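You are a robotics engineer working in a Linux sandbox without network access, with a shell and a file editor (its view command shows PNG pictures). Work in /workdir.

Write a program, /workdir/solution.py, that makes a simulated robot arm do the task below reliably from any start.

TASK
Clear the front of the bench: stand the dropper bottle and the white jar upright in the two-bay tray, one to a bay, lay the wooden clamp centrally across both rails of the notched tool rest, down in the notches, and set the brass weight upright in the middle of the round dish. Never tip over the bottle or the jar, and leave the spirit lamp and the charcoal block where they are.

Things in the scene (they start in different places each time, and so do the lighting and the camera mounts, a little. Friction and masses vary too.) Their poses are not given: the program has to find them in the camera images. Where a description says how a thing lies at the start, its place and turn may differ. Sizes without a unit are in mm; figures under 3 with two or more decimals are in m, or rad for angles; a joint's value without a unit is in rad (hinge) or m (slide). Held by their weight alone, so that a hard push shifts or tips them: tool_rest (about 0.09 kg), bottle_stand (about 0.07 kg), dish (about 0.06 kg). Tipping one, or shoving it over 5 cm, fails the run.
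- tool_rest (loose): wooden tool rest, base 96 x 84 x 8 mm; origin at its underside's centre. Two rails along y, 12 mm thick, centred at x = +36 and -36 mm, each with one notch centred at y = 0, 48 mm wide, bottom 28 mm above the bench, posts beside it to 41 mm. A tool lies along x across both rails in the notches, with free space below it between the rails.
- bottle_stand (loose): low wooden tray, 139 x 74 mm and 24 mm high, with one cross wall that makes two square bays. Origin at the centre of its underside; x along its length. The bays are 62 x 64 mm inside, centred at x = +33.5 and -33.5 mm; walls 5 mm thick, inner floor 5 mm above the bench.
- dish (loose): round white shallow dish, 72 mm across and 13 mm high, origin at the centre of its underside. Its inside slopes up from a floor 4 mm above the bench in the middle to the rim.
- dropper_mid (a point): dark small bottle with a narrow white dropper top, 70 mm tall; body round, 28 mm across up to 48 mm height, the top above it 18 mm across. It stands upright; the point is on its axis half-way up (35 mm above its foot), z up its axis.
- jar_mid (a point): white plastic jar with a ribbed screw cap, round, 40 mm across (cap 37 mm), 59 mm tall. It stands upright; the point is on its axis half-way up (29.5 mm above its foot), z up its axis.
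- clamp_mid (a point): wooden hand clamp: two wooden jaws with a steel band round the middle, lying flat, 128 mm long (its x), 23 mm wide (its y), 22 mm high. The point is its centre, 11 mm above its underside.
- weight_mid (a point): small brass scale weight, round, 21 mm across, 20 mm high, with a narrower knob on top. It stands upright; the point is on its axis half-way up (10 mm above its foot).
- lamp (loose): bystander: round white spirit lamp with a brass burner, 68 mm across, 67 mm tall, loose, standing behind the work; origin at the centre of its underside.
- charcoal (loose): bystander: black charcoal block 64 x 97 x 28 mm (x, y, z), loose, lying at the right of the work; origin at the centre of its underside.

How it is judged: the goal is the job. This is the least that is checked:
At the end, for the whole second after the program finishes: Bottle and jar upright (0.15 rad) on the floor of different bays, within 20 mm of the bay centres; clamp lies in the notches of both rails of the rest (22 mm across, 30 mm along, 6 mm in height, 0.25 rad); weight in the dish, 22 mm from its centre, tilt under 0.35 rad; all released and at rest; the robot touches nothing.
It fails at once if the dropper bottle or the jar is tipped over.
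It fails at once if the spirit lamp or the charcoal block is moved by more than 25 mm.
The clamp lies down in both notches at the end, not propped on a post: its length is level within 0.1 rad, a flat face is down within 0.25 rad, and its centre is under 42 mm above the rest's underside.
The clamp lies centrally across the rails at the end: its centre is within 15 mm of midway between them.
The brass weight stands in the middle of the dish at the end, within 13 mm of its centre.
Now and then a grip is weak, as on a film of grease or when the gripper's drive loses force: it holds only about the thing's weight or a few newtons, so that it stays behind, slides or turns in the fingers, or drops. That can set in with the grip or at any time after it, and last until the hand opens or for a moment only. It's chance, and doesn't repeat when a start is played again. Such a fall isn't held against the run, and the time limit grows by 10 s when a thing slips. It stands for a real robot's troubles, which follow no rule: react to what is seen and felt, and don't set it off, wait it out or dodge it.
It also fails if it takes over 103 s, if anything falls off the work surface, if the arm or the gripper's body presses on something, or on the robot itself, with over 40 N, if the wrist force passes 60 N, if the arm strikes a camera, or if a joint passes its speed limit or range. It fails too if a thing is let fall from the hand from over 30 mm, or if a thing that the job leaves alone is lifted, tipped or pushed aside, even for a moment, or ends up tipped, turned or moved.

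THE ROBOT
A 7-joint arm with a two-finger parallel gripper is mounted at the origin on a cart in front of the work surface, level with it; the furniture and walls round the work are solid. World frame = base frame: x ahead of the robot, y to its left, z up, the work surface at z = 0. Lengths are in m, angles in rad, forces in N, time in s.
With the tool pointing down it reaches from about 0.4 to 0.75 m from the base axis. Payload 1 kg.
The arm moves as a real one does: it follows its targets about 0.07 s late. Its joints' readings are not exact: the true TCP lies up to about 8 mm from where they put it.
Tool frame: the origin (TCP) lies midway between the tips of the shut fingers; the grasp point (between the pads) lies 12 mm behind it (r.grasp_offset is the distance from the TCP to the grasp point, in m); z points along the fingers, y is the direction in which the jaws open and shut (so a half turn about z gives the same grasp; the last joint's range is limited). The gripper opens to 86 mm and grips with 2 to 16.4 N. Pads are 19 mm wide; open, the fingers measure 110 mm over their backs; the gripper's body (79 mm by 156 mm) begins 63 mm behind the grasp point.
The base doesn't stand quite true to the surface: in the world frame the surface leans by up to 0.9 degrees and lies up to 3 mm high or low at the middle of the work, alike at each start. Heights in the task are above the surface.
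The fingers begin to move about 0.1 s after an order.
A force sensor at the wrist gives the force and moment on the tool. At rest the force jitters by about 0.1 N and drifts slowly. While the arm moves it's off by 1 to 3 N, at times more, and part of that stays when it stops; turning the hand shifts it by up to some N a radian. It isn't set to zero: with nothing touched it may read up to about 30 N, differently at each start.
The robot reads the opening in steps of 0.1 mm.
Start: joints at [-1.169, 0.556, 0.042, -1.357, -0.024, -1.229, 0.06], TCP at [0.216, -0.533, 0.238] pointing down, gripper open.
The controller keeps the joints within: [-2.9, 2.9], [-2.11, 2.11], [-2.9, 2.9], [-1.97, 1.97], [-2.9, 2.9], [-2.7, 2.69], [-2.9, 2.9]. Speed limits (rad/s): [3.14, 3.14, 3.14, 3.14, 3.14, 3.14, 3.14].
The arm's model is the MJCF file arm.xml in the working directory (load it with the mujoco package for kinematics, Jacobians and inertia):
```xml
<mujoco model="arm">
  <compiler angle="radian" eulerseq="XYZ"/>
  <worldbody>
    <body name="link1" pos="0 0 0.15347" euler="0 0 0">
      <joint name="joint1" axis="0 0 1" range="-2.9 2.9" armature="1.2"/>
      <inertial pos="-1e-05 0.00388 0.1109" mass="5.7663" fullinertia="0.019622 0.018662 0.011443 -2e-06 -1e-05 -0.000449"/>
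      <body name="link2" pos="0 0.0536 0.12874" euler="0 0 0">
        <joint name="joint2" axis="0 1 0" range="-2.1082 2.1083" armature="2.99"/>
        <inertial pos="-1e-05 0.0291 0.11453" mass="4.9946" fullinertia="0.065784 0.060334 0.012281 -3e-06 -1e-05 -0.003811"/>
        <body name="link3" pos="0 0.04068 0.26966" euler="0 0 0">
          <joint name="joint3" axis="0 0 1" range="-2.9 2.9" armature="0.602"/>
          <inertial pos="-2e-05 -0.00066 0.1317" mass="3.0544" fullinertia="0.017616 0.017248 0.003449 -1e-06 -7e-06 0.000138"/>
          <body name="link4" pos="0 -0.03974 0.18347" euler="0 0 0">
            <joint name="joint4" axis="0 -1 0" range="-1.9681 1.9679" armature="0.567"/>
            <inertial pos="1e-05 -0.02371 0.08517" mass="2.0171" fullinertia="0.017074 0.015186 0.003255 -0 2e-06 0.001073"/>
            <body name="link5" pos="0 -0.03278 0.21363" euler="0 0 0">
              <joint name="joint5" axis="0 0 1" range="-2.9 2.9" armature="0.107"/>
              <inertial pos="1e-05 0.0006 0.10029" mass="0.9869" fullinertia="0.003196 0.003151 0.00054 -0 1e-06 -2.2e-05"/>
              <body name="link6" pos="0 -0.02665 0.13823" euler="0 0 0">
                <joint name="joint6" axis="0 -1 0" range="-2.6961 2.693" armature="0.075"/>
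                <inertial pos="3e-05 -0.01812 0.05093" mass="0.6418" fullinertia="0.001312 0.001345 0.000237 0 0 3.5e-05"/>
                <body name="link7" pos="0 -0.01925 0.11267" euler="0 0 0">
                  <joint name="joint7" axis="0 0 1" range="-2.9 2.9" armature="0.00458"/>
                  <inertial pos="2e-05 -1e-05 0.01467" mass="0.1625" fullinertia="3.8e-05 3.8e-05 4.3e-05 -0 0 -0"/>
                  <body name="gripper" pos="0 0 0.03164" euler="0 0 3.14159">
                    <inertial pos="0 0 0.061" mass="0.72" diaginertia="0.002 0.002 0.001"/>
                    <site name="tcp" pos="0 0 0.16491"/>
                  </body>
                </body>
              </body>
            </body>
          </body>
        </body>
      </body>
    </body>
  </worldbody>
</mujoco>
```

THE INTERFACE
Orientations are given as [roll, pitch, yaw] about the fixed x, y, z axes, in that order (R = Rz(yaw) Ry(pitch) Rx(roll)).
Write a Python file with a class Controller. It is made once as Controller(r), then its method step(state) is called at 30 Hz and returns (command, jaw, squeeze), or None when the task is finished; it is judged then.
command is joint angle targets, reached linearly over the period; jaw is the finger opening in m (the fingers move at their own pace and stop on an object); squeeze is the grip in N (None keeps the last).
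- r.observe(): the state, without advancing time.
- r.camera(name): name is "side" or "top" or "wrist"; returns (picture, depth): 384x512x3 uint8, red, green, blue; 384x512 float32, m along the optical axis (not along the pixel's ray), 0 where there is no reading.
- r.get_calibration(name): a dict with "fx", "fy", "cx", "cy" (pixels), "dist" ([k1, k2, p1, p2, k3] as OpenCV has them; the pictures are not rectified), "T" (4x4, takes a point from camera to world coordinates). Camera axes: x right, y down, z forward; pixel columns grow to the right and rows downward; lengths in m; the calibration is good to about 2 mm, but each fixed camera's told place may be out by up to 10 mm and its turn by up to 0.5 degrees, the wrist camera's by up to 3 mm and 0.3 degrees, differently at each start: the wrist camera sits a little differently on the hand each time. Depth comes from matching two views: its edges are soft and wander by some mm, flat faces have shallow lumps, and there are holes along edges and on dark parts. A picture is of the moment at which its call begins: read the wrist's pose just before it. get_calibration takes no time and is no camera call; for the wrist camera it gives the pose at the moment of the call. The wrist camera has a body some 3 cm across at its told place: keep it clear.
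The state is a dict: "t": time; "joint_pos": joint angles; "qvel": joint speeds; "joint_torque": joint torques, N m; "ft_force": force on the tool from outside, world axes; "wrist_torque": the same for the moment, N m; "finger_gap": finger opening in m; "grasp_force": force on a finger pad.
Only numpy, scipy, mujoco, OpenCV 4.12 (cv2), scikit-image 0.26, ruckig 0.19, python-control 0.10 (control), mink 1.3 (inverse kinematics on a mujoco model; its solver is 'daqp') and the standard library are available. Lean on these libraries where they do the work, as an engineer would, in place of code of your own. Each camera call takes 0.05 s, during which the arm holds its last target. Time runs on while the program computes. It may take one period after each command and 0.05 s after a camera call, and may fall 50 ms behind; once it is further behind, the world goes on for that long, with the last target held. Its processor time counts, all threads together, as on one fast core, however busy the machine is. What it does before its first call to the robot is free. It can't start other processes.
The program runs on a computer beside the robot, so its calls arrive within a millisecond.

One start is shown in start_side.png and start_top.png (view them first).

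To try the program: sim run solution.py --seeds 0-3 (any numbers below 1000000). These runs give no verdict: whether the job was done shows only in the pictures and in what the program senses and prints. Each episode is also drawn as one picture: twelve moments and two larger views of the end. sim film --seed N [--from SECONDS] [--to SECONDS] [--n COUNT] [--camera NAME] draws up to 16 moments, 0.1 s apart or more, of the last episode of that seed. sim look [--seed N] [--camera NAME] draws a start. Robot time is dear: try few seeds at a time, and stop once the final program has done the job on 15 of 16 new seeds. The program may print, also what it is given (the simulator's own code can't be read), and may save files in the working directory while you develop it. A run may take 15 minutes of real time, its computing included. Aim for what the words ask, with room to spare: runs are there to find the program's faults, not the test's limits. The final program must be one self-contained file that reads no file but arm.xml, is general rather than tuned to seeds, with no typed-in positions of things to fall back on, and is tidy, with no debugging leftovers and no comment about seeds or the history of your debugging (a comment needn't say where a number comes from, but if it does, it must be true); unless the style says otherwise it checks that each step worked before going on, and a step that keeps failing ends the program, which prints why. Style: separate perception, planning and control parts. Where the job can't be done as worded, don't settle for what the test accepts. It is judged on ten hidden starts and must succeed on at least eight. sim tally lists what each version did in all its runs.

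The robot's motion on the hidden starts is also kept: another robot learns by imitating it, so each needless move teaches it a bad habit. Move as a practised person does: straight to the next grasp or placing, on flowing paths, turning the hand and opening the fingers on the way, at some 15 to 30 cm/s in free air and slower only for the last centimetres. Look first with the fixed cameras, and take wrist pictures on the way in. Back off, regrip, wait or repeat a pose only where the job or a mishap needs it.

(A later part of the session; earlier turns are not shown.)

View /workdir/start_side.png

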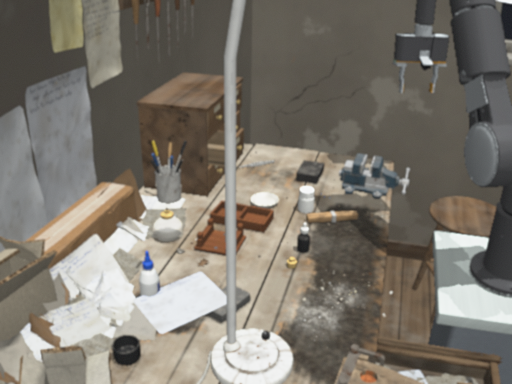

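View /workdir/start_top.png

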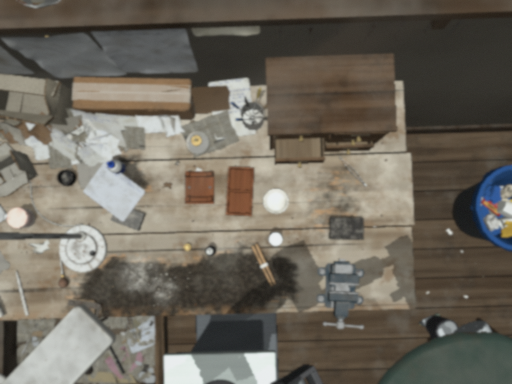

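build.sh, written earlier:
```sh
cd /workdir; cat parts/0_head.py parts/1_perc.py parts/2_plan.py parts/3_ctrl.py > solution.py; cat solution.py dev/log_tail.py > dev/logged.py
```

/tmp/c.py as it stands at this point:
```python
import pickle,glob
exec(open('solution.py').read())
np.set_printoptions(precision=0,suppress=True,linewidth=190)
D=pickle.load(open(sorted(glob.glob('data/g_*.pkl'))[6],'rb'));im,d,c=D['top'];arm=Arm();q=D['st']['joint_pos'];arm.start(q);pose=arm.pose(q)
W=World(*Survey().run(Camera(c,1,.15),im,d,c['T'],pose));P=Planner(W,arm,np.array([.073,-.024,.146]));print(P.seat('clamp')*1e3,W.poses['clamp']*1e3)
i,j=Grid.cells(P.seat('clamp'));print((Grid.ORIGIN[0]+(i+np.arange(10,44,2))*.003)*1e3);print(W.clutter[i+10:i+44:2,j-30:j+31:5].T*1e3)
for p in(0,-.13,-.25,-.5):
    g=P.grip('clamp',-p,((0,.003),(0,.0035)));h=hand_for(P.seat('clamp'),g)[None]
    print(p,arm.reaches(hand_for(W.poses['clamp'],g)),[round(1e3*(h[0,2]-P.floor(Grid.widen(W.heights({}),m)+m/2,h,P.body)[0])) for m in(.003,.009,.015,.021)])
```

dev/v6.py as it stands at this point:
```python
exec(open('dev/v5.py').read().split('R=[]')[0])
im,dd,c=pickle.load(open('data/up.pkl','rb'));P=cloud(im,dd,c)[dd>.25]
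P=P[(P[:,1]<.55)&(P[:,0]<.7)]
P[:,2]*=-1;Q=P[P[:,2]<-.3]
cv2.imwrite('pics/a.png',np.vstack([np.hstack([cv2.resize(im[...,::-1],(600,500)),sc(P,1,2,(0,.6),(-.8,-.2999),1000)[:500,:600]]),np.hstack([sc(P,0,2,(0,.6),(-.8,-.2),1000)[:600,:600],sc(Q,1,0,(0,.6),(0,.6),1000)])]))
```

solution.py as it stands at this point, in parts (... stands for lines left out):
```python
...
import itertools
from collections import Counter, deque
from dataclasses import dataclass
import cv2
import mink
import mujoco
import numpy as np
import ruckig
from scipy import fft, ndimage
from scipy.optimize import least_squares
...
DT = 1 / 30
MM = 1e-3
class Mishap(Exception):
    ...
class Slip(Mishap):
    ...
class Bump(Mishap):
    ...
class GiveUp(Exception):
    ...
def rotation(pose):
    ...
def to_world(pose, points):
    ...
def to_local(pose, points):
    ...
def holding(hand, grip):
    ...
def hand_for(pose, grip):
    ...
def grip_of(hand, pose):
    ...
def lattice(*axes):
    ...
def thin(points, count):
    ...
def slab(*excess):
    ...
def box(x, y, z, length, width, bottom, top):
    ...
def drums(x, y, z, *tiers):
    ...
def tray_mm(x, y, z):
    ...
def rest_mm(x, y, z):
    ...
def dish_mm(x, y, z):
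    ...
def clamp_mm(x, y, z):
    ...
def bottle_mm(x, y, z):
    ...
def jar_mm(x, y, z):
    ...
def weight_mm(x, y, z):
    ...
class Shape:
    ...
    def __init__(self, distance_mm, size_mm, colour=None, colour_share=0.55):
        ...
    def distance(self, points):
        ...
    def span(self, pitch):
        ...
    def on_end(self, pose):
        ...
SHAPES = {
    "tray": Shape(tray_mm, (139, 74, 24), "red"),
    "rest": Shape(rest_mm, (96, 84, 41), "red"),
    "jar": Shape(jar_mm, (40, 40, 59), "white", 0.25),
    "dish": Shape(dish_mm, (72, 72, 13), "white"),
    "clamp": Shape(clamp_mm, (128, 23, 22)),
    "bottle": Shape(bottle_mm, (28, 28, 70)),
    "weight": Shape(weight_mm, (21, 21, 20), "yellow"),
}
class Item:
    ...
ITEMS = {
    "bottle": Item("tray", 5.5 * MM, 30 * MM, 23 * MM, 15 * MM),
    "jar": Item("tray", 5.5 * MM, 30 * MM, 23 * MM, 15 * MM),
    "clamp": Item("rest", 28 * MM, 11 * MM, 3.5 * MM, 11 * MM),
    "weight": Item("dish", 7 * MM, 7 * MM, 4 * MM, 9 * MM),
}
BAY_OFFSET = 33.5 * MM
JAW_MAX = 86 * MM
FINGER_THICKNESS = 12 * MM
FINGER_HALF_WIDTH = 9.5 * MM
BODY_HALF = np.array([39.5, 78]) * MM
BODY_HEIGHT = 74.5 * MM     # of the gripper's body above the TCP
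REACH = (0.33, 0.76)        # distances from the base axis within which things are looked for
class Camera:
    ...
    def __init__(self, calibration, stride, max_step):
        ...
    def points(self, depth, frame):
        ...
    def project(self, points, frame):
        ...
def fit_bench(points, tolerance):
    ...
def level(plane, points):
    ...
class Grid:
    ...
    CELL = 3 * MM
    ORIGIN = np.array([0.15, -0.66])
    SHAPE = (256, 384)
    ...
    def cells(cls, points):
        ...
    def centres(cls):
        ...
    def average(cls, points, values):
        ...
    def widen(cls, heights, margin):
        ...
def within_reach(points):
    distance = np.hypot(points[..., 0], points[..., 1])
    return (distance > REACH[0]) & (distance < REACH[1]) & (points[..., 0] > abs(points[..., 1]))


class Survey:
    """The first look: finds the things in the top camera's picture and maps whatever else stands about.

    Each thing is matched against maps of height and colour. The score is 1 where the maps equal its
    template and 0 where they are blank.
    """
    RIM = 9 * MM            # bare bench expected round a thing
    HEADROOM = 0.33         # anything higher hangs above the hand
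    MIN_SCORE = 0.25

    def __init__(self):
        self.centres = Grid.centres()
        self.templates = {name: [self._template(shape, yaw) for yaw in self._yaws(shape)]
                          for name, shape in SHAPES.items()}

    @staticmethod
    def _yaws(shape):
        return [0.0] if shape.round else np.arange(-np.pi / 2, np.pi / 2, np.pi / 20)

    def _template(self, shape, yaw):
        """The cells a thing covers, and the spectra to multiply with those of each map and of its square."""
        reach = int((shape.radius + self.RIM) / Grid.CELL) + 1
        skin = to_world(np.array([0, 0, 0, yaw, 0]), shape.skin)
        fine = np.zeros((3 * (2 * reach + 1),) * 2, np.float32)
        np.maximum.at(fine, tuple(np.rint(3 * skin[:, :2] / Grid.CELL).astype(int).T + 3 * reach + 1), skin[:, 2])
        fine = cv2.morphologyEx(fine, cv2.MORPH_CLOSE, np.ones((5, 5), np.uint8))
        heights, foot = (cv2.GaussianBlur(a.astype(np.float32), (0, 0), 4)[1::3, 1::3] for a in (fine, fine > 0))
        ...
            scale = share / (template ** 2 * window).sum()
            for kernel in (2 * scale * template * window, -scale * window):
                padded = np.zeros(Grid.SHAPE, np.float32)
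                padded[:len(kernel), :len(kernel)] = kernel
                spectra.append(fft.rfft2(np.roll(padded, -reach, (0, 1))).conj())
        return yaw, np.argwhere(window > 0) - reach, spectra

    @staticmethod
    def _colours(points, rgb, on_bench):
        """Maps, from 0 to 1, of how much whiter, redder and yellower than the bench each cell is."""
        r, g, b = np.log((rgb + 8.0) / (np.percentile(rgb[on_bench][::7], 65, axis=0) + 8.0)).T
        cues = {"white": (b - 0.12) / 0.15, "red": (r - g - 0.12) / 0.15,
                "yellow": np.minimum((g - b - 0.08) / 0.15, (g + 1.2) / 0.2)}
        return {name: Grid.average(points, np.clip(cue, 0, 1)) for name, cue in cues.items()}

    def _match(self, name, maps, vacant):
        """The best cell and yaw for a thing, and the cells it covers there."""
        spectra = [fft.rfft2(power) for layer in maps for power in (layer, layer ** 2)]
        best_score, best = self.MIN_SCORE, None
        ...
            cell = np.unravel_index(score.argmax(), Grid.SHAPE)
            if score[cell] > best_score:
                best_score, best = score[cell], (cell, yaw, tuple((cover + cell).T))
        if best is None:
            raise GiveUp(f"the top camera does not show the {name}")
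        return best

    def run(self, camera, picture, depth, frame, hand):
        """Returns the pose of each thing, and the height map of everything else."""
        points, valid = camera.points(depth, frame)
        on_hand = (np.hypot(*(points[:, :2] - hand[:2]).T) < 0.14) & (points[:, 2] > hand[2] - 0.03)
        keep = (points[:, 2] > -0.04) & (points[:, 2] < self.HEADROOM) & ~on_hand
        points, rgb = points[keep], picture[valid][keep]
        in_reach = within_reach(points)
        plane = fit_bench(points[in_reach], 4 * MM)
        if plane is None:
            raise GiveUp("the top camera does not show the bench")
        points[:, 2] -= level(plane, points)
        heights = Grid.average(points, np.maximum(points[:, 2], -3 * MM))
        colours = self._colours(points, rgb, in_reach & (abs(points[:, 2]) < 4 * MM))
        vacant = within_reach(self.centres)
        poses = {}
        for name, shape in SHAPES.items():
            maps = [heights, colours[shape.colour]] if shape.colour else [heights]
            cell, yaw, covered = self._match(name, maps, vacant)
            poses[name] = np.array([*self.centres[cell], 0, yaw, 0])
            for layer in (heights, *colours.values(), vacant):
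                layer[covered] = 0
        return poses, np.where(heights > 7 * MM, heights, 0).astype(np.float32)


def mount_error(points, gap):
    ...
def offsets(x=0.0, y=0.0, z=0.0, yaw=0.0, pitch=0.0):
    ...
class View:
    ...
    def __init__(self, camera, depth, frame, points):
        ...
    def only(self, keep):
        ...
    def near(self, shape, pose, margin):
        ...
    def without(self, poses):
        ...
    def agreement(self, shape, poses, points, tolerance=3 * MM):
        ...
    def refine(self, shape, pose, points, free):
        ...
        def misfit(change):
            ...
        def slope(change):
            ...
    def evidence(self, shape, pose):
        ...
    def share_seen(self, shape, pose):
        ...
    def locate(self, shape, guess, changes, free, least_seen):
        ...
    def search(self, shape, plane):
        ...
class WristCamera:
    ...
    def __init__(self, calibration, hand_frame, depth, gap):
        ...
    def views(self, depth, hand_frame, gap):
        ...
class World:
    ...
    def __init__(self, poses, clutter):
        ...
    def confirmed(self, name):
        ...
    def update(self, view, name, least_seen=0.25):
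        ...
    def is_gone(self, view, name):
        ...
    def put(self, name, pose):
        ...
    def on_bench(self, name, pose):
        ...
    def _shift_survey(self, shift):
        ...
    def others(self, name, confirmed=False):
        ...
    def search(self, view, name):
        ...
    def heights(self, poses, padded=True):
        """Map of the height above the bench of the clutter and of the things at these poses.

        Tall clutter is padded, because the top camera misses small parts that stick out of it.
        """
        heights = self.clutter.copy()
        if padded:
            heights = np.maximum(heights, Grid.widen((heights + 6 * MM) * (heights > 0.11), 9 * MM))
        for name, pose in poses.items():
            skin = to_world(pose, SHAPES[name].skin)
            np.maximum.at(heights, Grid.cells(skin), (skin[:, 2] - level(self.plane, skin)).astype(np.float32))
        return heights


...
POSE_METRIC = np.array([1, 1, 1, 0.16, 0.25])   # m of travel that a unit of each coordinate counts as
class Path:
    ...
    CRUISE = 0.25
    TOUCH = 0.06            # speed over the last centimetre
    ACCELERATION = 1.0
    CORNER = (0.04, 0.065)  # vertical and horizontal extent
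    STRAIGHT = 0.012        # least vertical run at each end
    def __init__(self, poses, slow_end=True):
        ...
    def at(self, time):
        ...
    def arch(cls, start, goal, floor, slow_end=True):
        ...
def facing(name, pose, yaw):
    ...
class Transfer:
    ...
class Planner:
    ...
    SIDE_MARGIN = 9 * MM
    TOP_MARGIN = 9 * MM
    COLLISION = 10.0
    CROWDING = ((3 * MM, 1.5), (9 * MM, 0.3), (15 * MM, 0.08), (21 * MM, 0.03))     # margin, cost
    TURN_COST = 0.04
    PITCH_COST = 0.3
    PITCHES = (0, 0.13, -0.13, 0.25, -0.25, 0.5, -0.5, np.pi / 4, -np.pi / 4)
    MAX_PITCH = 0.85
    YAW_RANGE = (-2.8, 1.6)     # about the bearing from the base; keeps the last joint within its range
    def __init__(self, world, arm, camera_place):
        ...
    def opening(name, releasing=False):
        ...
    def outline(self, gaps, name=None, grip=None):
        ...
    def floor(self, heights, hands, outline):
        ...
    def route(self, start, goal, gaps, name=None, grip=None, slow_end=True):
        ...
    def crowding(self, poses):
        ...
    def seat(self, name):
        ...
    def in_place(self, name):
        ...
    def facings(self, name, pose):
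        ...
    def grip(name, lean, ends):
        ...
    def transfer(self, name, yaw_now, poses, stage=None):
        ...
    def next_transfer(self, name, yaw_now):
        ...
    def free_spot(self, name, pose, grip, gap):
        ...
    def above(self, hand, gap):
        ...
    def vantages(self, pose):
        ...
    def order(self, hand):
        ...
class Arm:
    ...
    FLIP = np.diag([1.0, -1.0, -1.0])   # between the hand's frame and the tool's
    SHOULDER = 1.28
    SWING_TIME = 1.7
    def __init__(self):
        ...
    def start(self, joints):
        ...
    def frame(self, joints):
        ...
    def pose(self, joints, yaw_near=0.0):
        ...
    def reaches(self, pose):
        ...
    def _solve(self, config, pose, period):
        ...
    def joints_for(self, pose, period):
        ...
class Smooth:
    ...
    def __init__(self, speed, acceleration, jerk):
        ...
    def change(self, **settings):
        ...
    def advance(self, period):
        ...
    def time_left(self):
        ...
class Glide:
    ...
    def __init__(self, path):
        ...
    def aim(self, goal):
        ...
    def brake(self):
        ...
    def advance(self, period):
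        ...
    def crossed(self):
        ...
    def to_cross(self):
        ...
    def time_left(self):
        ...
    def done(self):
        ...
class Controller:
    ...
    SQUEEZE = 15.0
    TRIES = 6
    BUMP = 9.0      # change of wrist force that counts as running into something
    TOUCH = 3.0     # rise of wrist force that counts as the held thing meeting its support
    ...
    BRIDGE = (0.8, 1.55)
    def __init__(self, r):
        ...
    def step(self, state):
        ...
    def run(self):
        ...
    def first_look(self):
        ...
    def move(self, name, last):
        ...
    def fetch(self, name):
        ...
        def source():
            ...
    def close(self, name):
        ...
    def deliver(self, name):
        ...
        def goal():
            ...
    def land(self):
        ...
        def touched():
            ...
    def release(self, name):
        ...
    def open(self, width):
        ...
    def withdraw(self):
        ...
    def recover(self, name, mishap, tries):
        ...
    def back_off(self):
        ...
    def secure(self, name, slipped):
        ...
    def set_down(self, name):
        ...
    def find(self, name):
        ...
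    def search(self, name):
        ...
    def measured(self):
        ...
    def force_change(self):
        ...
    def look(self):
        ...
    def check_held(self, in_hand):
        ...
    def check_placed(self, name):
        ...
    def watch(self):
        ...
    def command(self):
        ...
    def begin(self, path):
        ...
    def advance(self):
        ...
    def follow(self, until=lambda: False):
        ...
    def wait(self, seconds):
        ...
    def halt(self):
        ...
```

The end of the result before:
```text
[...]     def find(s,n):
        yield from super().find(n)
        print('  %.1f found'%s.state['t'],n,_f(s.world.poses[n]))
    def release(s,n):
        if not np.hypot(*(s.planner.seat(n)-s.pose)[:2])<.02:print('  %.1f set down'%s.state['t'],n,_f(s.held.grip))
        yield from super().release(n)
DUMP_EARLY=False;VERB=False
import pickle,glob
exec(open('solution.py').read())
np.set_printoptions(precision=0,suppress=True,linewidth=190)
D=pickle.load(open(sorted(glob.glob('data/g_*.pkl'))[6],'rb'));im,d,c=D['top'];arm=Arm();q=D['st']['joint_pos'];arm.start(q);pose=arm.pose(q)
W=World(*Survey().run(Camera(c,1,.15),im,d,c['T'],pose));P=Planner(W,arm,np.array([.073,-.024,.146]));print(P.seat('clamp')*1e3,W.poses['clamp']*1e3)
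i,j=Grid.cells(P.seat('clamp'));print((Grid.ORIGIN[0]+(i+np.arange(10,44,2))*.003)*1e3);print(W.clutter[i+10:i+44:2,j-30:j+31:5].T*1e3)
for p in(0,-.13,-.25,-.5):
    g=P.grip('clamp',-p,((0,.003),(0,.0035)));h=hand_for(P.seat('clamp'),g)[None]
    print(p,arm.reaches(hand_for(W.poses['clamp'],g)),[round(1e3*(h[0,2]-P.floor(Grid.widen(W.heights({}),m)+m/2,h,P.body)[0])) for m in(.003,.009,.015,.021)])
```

```bash
cd /workdir && cat > /tmp/c2.py <<'E'
import pickle,glob
exec(open('solution.py').read())
np.set_printoptions(precision=2,suppress=True,linewidth=190)
ims=[]
for k in (6,0,3,9):
  D=pickle.load(open(sorted(glob.glob('data/g_*.pkl'))[k],'rb'));im,d,c=D['top'];arm=Arm();q=D['st']['joint_pos'];arm.start(q);pose=arm.pose(q)
  W=World(*Survey().run(Camera(c,1,.15),im,d,c['T'],pose));P=Planner(W,arm,np.array([.073,-.024,.146]))
  H=W.heights(W.poses);I=cv2.applyColorMap(np.clip(H/.2*255,0,255).astype(np.uint8)[::-1,::-1],cv2.COLORMAP_TURBO);ims.append(cv2.resize(I,None,fx=2,fy=2,interpolation=0))
  if k==6:
    print(P.order(pose));print(W.poses)
    o=W.others('clamp');cr=P.crowding(o)
    for p in (0,.13,-.13):
      g=P.grip('clamp',p,((0,.003),(0,.0035)))
      for nm,ps in (('take',W.poses['clamp']),('put',P.seat('clamp'))):
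        h=hand_for(P.facings('clamp',ps),g);oo=dict(o)
        if nm=='put':del oo['rest']
        print(p,nm,h[:,3],P.crowding(oo)(h,P.outline([P.opening('clamp',nm=='put')])),[arm.reaches(x) for x in h])
cv2.imwrite('pics/a.png',np.vstack([np.hstack(ims[:2]),np.hstack(ims[2:])]))
E
python /tmp/c2.py
```

View /workdir/pics/a.png

View /workdir/start_side.png

```text
['jar', 'bottle', 'weight', 'clamp']
{'tray': array([ 0.62, -0.04,  0.  ,  0.  ,  0.  ]), 'rest': array([ 0.61, -0.26,  0.  ,  0.  ,  0.  ]), 'jar': array([ 0.39, -0.19,  0.  ,  0.  ,  0.  ]), 'dish': array([0.64, 0.11, 0.  , 0.  , 0.  ]), 'clamp': array([0.47, 0.12, 0.  , 0.  , 0.  ]), 'bottle': array([ 0.42, -0.09,  0.  ,  0.  ,  0.  ]), 'weight': array([ 0.46, -0.17,  0.  ,  0.  ,  0.  ])}
0 take [0.] [11.91] [True]
0 put [-3.14  0.  ] [0.03 0.11] [True, True]
0.13 take [0.] [11.91] [True]
0.13 put [-3.14  0.  ] [0.41 0.  ] [True, True]
-0.13 take [0.] [11.91] [True]
-0.13 put [-3.14  0.  ] [0.   1.91] [True, True]
```

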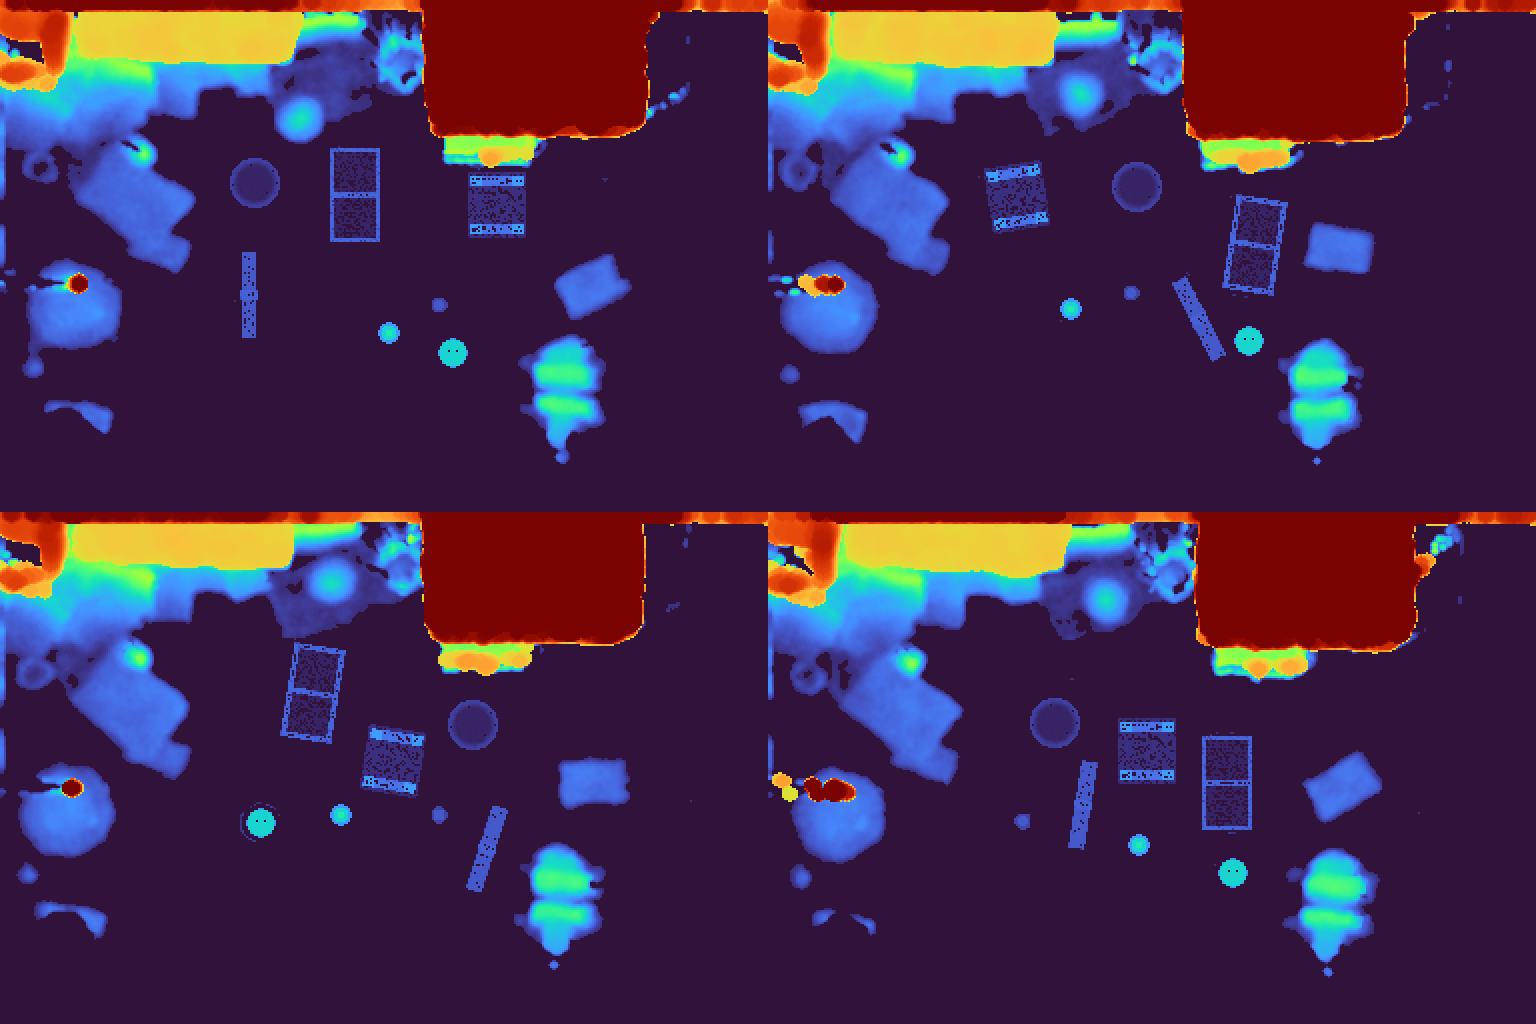

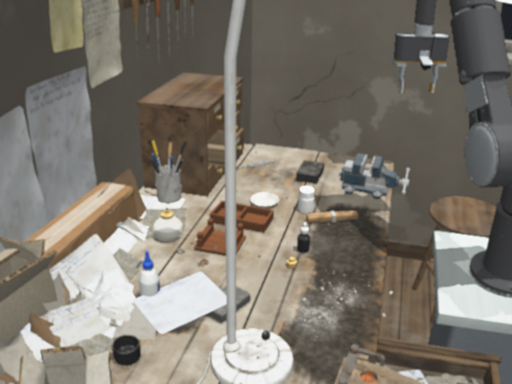

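```bash
cd /workdir && cat > /tmp/e.py <<'E'
exec(open('dev/ed.py').read())
sub(P,"""        return poses, np.where(heights > 7 * MM, heights, 0).astype(np.float32)
""","""        return poses, self._clutter(heights)
""")
sub(P,"""    def run(self, camera, picture, depth, frame, hand):""","""    @staticmethod
    def _clutter(heights):
        \"\"\"The map less the bench's lumps and the low slivers that soft depth edges leave round the things.\"\"\"
        solid = ndimage.binary_opening(heights > 7 * MM, np.ones((3, 3))) | (heights > 35 * MM)
        return np.where(solid, heights, 0).astype(np.float32)

    def run(self, camera, picture, depth, frame, hand):""")
sub(P,"(heights + 6 * MM) * (heights > 0.11), 9 * MM)","(heights + 25 * MM) * (heights > 0.11), 9 * MM)")
E
python /tmp/e.py; sh dev/build.sh; cat > /tmp/c3.py <<'E'
import pickle,glob
exec(open('solution.py').read())
np.set_printoptions(precision=2,suppress=True,linewidth=190)
sv=Survey()
for f in sorted(glob.glob('data/g_*.pkl')):
  D=pickle.load(open(f,'rb'));im,d,c=D['top'];arm=Arm();q=D['st']['joint_pos'];arm.start(q);pose=arm.pose(q)
  W=World(*sv.run(Camera(c,1,.15),im,d,c['T'],pose))
  C=Grid.centres()[W.clutter>0];hh=W.clutter[W.clutter>0];C=np.c_[C,np.full(len(C),.005)]
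  o=[]
  for n,p in W.poses.items():
    dd=SHAPES[n].distance(to_local(p,C));o.append('%s %.0f(%.0f)'%(n[:3],dd.min()*1e3,hh[dd.argmin()]*1e3))
  print(o)
E
python /tmp/c3.py; OMP_NUM_THREADS=1 python dev/dry.py
```

```text
['tra 34(17)', 'res 40(7)', 'jar 33(7)', 'dis 65(9)', 'cla 82(7)', 'bot 184(9)', 'wei 204(17)']
['tra 34(25)', 'res 57(9)', 'jar 220(8)', 'dis 121(15)', 'cla 134(8)', 'bot 82(8)', 'wei 188(9)']
['tra 38(8)', 'res 22(13)', 'jar 48(8)', 'dis 83(10)', 'cla 163(8)', 'bot 119(8)', 'wei 237(8)']
['tra 10(9)', 'res 95(9)', 'jar 120(7)', 'dis 43(10)', 'cla 44(7)', 'bot 228(7)', 'wei 134(7)']
['tra 35(9)', 'res 54(8)', 'jar 119(7)', 'dis 38(8)', 'cla 94(8)', 'bot 172(7)', 'wei 169(7)']
['tra 57(7)', 'res 72(7)', 'jar 212(15)', 'dis 30(8)', 'cla 151(10)', 'bot 88(7)', 'wei 140(9)']
['tra 27(8)', 'res 9(13)', 'jar 80(8)', 'dis 44(7)', 'cla 77(8)', 'bot 185(8)', 'wei 136(8)']
['tra 53(9)', 'res 42(12)', 'jar 198(7)', 'dis 103(11)', 'cla 190(9)', 'bot 134(8)', 'wei 144(7)']
['tra 16(8)', 'res 28(8)', 'jar 239(8)', 'dis 70(7)', 'cla 148(9)', 'bot 186(8)', 'wei 48(8)']
['tra 80(12)', 'res 89(10)', 'jar 62(8)', 'dis 91(7)', 'cla 184(8)', 'bot 212(8)', 'wei 113(8)']
['tra 22(7)', 'res 72(8)', 'jar 100(8)', 'dis 69(10)', 'cla 177(7)', 'bot 136(8)', 'wei 204(9)']
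['tra 21(8)', 'res 28(8)', 'jar 91(8)', 'dis 67(7)', 'cla 142(8)', 'bot 223(8)', 'wei 137(8)']
['tra 42(8)', 'res 96(25)', 'jar 145(9)', 'dis 45(7)', 'cla 102(8)', 'bot 227(12)', 'wei 158(8)']
['tra 74(7)', 'res 12(10)', 'jar 232(8)', 'dis 67(7)', 'cla 67(8)', 'bot 128(8)', 'wei 198(7)']
['tra 46(13)', 'res 60(8)', 'jar 131(7)', 'dis 63(8)', 'cla 180(12)', 'bot 166(8)', 'wei 92(7)']
['tra 34(12)', 'res 33(11)', 'jar 87(8)', 'dis 43(25)', 'cla 190(7)', 'bot 138(9)', 'wei 158(8)']
['tra 32(8)', 'res 60(8)', 'jar 184(9)', 'dis 67(8)', 'cla 78(8)', 'bot 154(10)', 'wei 237(7)']
['tra 51(7)', 'res 82(14)', 'jar 37(9)', 'dis 75(7)', 'cla 200(7)', 'bot 129(8)', 'wei 227(8)']
['tra 40(8)', 'res 75(7)', 'jar 129(9)', 'dis 51(9)', 'cla 180(9)', 'bot 199(8)', 'wei 74(8)']
['tra 12(12)', 'res 68(7)', 'jar 199(8)', 'dis 94(16)', 'cla 37(8)', 'bot 189(8)', 'wei 133(8)']
plan 0.15/0.015 T15.7 ['cla 0.5>0.2 l0.00 c0.08', 'bot 0.0>-0.5 l0.00 c0.06', 'jar 0.0>0.0 l0.00 c0.02', 'wei 0.0>0.0 l0.00 c0.00'] v 1.69 e 0.0 q4 -1.67 top 0.05
plan 0.11/0.021 T14.8 ['bot 0.3>-0.5 l0.13 c0.21', 'cla 0.2>0.0 l0.00 c0.06', 'wei 0.0>0.0 l0.00 c0.00', 'jar 0.0>0.0 l0.00 c0.00'] v 1.8 e 0.0 q4 -1.85 top 0.05
plan 0.13/0.015 T16.0 ['jar -0.5>-0.5 l0.00 c0.04', 'cla -0.2>-0.2 l0.13 c0.12', 'bot 0.0>0.0 l0.00 c0.01', 'wei 0.0>0.0 l0.00 c0.00'] v 1.58 e 0.0 q4 -1.75 top 0.05
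plan 0.36/0.022 T14.6 ['cla -0.3>-0.2 l-0.13 c0.23', 'wei 0.3>-0.5 l0.13 c0.16', 'bot -0.5>-0.5 l0.00 c0.01', 'jar -0.5>-0.5 l0.00 c0.01'] v 1.79 e 0.0 q4 -1.66 top 0.05
plan 0.06/0.016 T15.1 ['cla 0.0>0.0 l0.13 c0.13', 'bot 0.0>-1.0 l0.00 c0.07', 'wei -0.5>-0.5 l0.00 c0.03', 'jar -0.5>-0.5 l0.00 c0.01'] v 1.78 e 0.0 q4 -1.85 top 0.05
plan 0.07/0.015 T15.8 ['bot -0.5>-0.5 l0.00 c0.04', 'wei -0.5>-0.5 l0.00 c0.01', 'cla 0.0>-0.2 l0.00 c0.03', 'jar 0.0>0.0 l0.00 c0.01'] v 1.68 e 0.0 q4 -1.79 top 0.05
plan 0.07/0.015 T17.6 ['jar -0.5>-0.5 l0.00 c0.04', 'bot -0.5>-0.5 l0.00 c0.01', 'wei -0.5>-0.5 l0.00 c0.01', 'cla 0.0>0.0 l0.13 c0.10'] v 1.68 e 0.0 q4 -1.75 top 0.05
plan 0.14/0.019 T15.4 ['wei 0.3>0.3 l0.00 c0.06', 'jar 0.3>0.3 l0.00 c0.00', 'bot 0.8>0.8 l0.00 c0.08', 'cla -0.5>0.0 l0.13 c0.18'] v 1.73 e 0.0 q4 -1.78 top 0.05
plan 0.12/0.019 T15.3 ['wei 0.5>0.5 l0.00 c0.11', 'cla 0.3>0.2 l0.00 c0.02', 'jar -0.5>-0.5 l0.00 c0.04', 'bot -0.5>-0.5 l0.00 c0.01'] v 1.65 e 0.0 q4 -1.68 top 0.05
plan 0.11/0.015 T14.1 ['jar -0.5>-0.5 l0.00 c0.04', 'bot -0.5>-0.5 l0.00 c0.01', 'cla -0.2>0.0 l0.00 c0.02', 'wei 0.0>0.0 l0.00 c0.00'] v 1.67 e 0.0 q4 -1.77 top 0.05
plan 0.06/0.015 T14.7 ['cla 0.2>-0.2 l0.00 c0.10', 'bot 0.0>0.0 l0.00 c0.01', 'jar 0.0>0.0 l0.00 c0.00', 'wei 0.0>0.0 l0.00 c0.00'] v 1.78 e 0.0 q4 -1.77 top 0.05
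plan 0.19/0.015 T16.5 ['jar -0.5>-0.5 l0.00 c0.04', 'bot -0.5>-0.5 l0.00 c0.01', 'cla -0.2>-0.2 l0.13 c0.12', 'wei 0.0>0.0 l0.00 c0.01'] v 1.64 e 0.0 q4 -1.78 top 0.05
plan 0.07/0.016 T15.4 ['cla 0.0>-0.2 l0.00 c0.16', 'bot -0.3>-0.3 l0.00 c0.01', 'wei -0.3>-0.3 l0.00 c0.00', 'jar -0.3>-0.3 l0.00 c0.00'] v 1.72 e 0.0 q4 -1.79 top 0.05
plan 0.14/0.017 T16.2 ['cla 0.2>-0.2 l0.13 c0.29', 'bot 0.0>0.0 l0.00 c0.01', 'jar 0.0>0.0 l0.00 c0.00', 'wei 0.0>0.0 l0.00 c0.00'] v 1.7 e 0.0 q4 -1.75 top 0.05
plan 0.05/0.017 T15.1 ['wei 0.3>0.3 l0.00 c0.09', 'cla -0.2>0.2 l0.00 c0.03', 'bot 0.0>-0.5 l0.00 c0.03', 'jar -0.5>-0.5 l0.00 c0.01'] v 1.71 e 0.0 q4 -1.76 top 0.05
plan 0.16/0.017 T15.9 ['jar -0.5>-0.5 l0.00 c0.04', 'bot -0.5>-0.5 l0.00 c0.01', 'cla 0.0>0.0 l0.13 c0.13', 'wei 0.0>-1.0 l0.00 c0.10'] v 1.6 e 0.0 q4 -1.89 top 0.05
plan 0.05/0.015 T15.7 ['cla 0.2>0.0 l0.00 c0.06', 'wei 0.0>0.0 l0.00 c0.03', 'bot 0.0>-0.3 l0.00 c0.01', 'jar -0.3>-0.3 l0.00 c0.00'] v 1.7 e 0.0 q4 -1.75 top 0.05
plan 0.07/0.015 T13.7 ['jar -0.5>-0.5 l0.00 c0.04', 'bot -0.5>-0.5 l0.00 c0.01', 'wei -0.8>-0.8 l0.00 c0.04', 'cla 0.0>-0.2 l0.00 c0.04'] v 1.65 e 0.0 q4 -1.76 top 0.05
plan 0.07/0.015 T16.1 ['wei -0.5>-0.5 l0.00 c0.04', 'jar -0.5>-0.8 l0.00 c0.03', 'bot -0.5>-0.5 l0.00 c0.02', 'cla 0.3>-0.2 l0.00 c0.06'] v 1.68 e 0.0 q4 -1.74 top 0.05
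plan 0.28/0.018 T15.0 ['cla 0.0>-0.2 l-0.25 c0.31', 'bot -0.3>-0.3 l0.13 c0.12', 'jar 0.3>0.3 l0.00 c0.02', 'wei 0.3>0.3 l0.00 c0.00'] v 1.55 e 0.0 q4 -1.81 top 0.05
```

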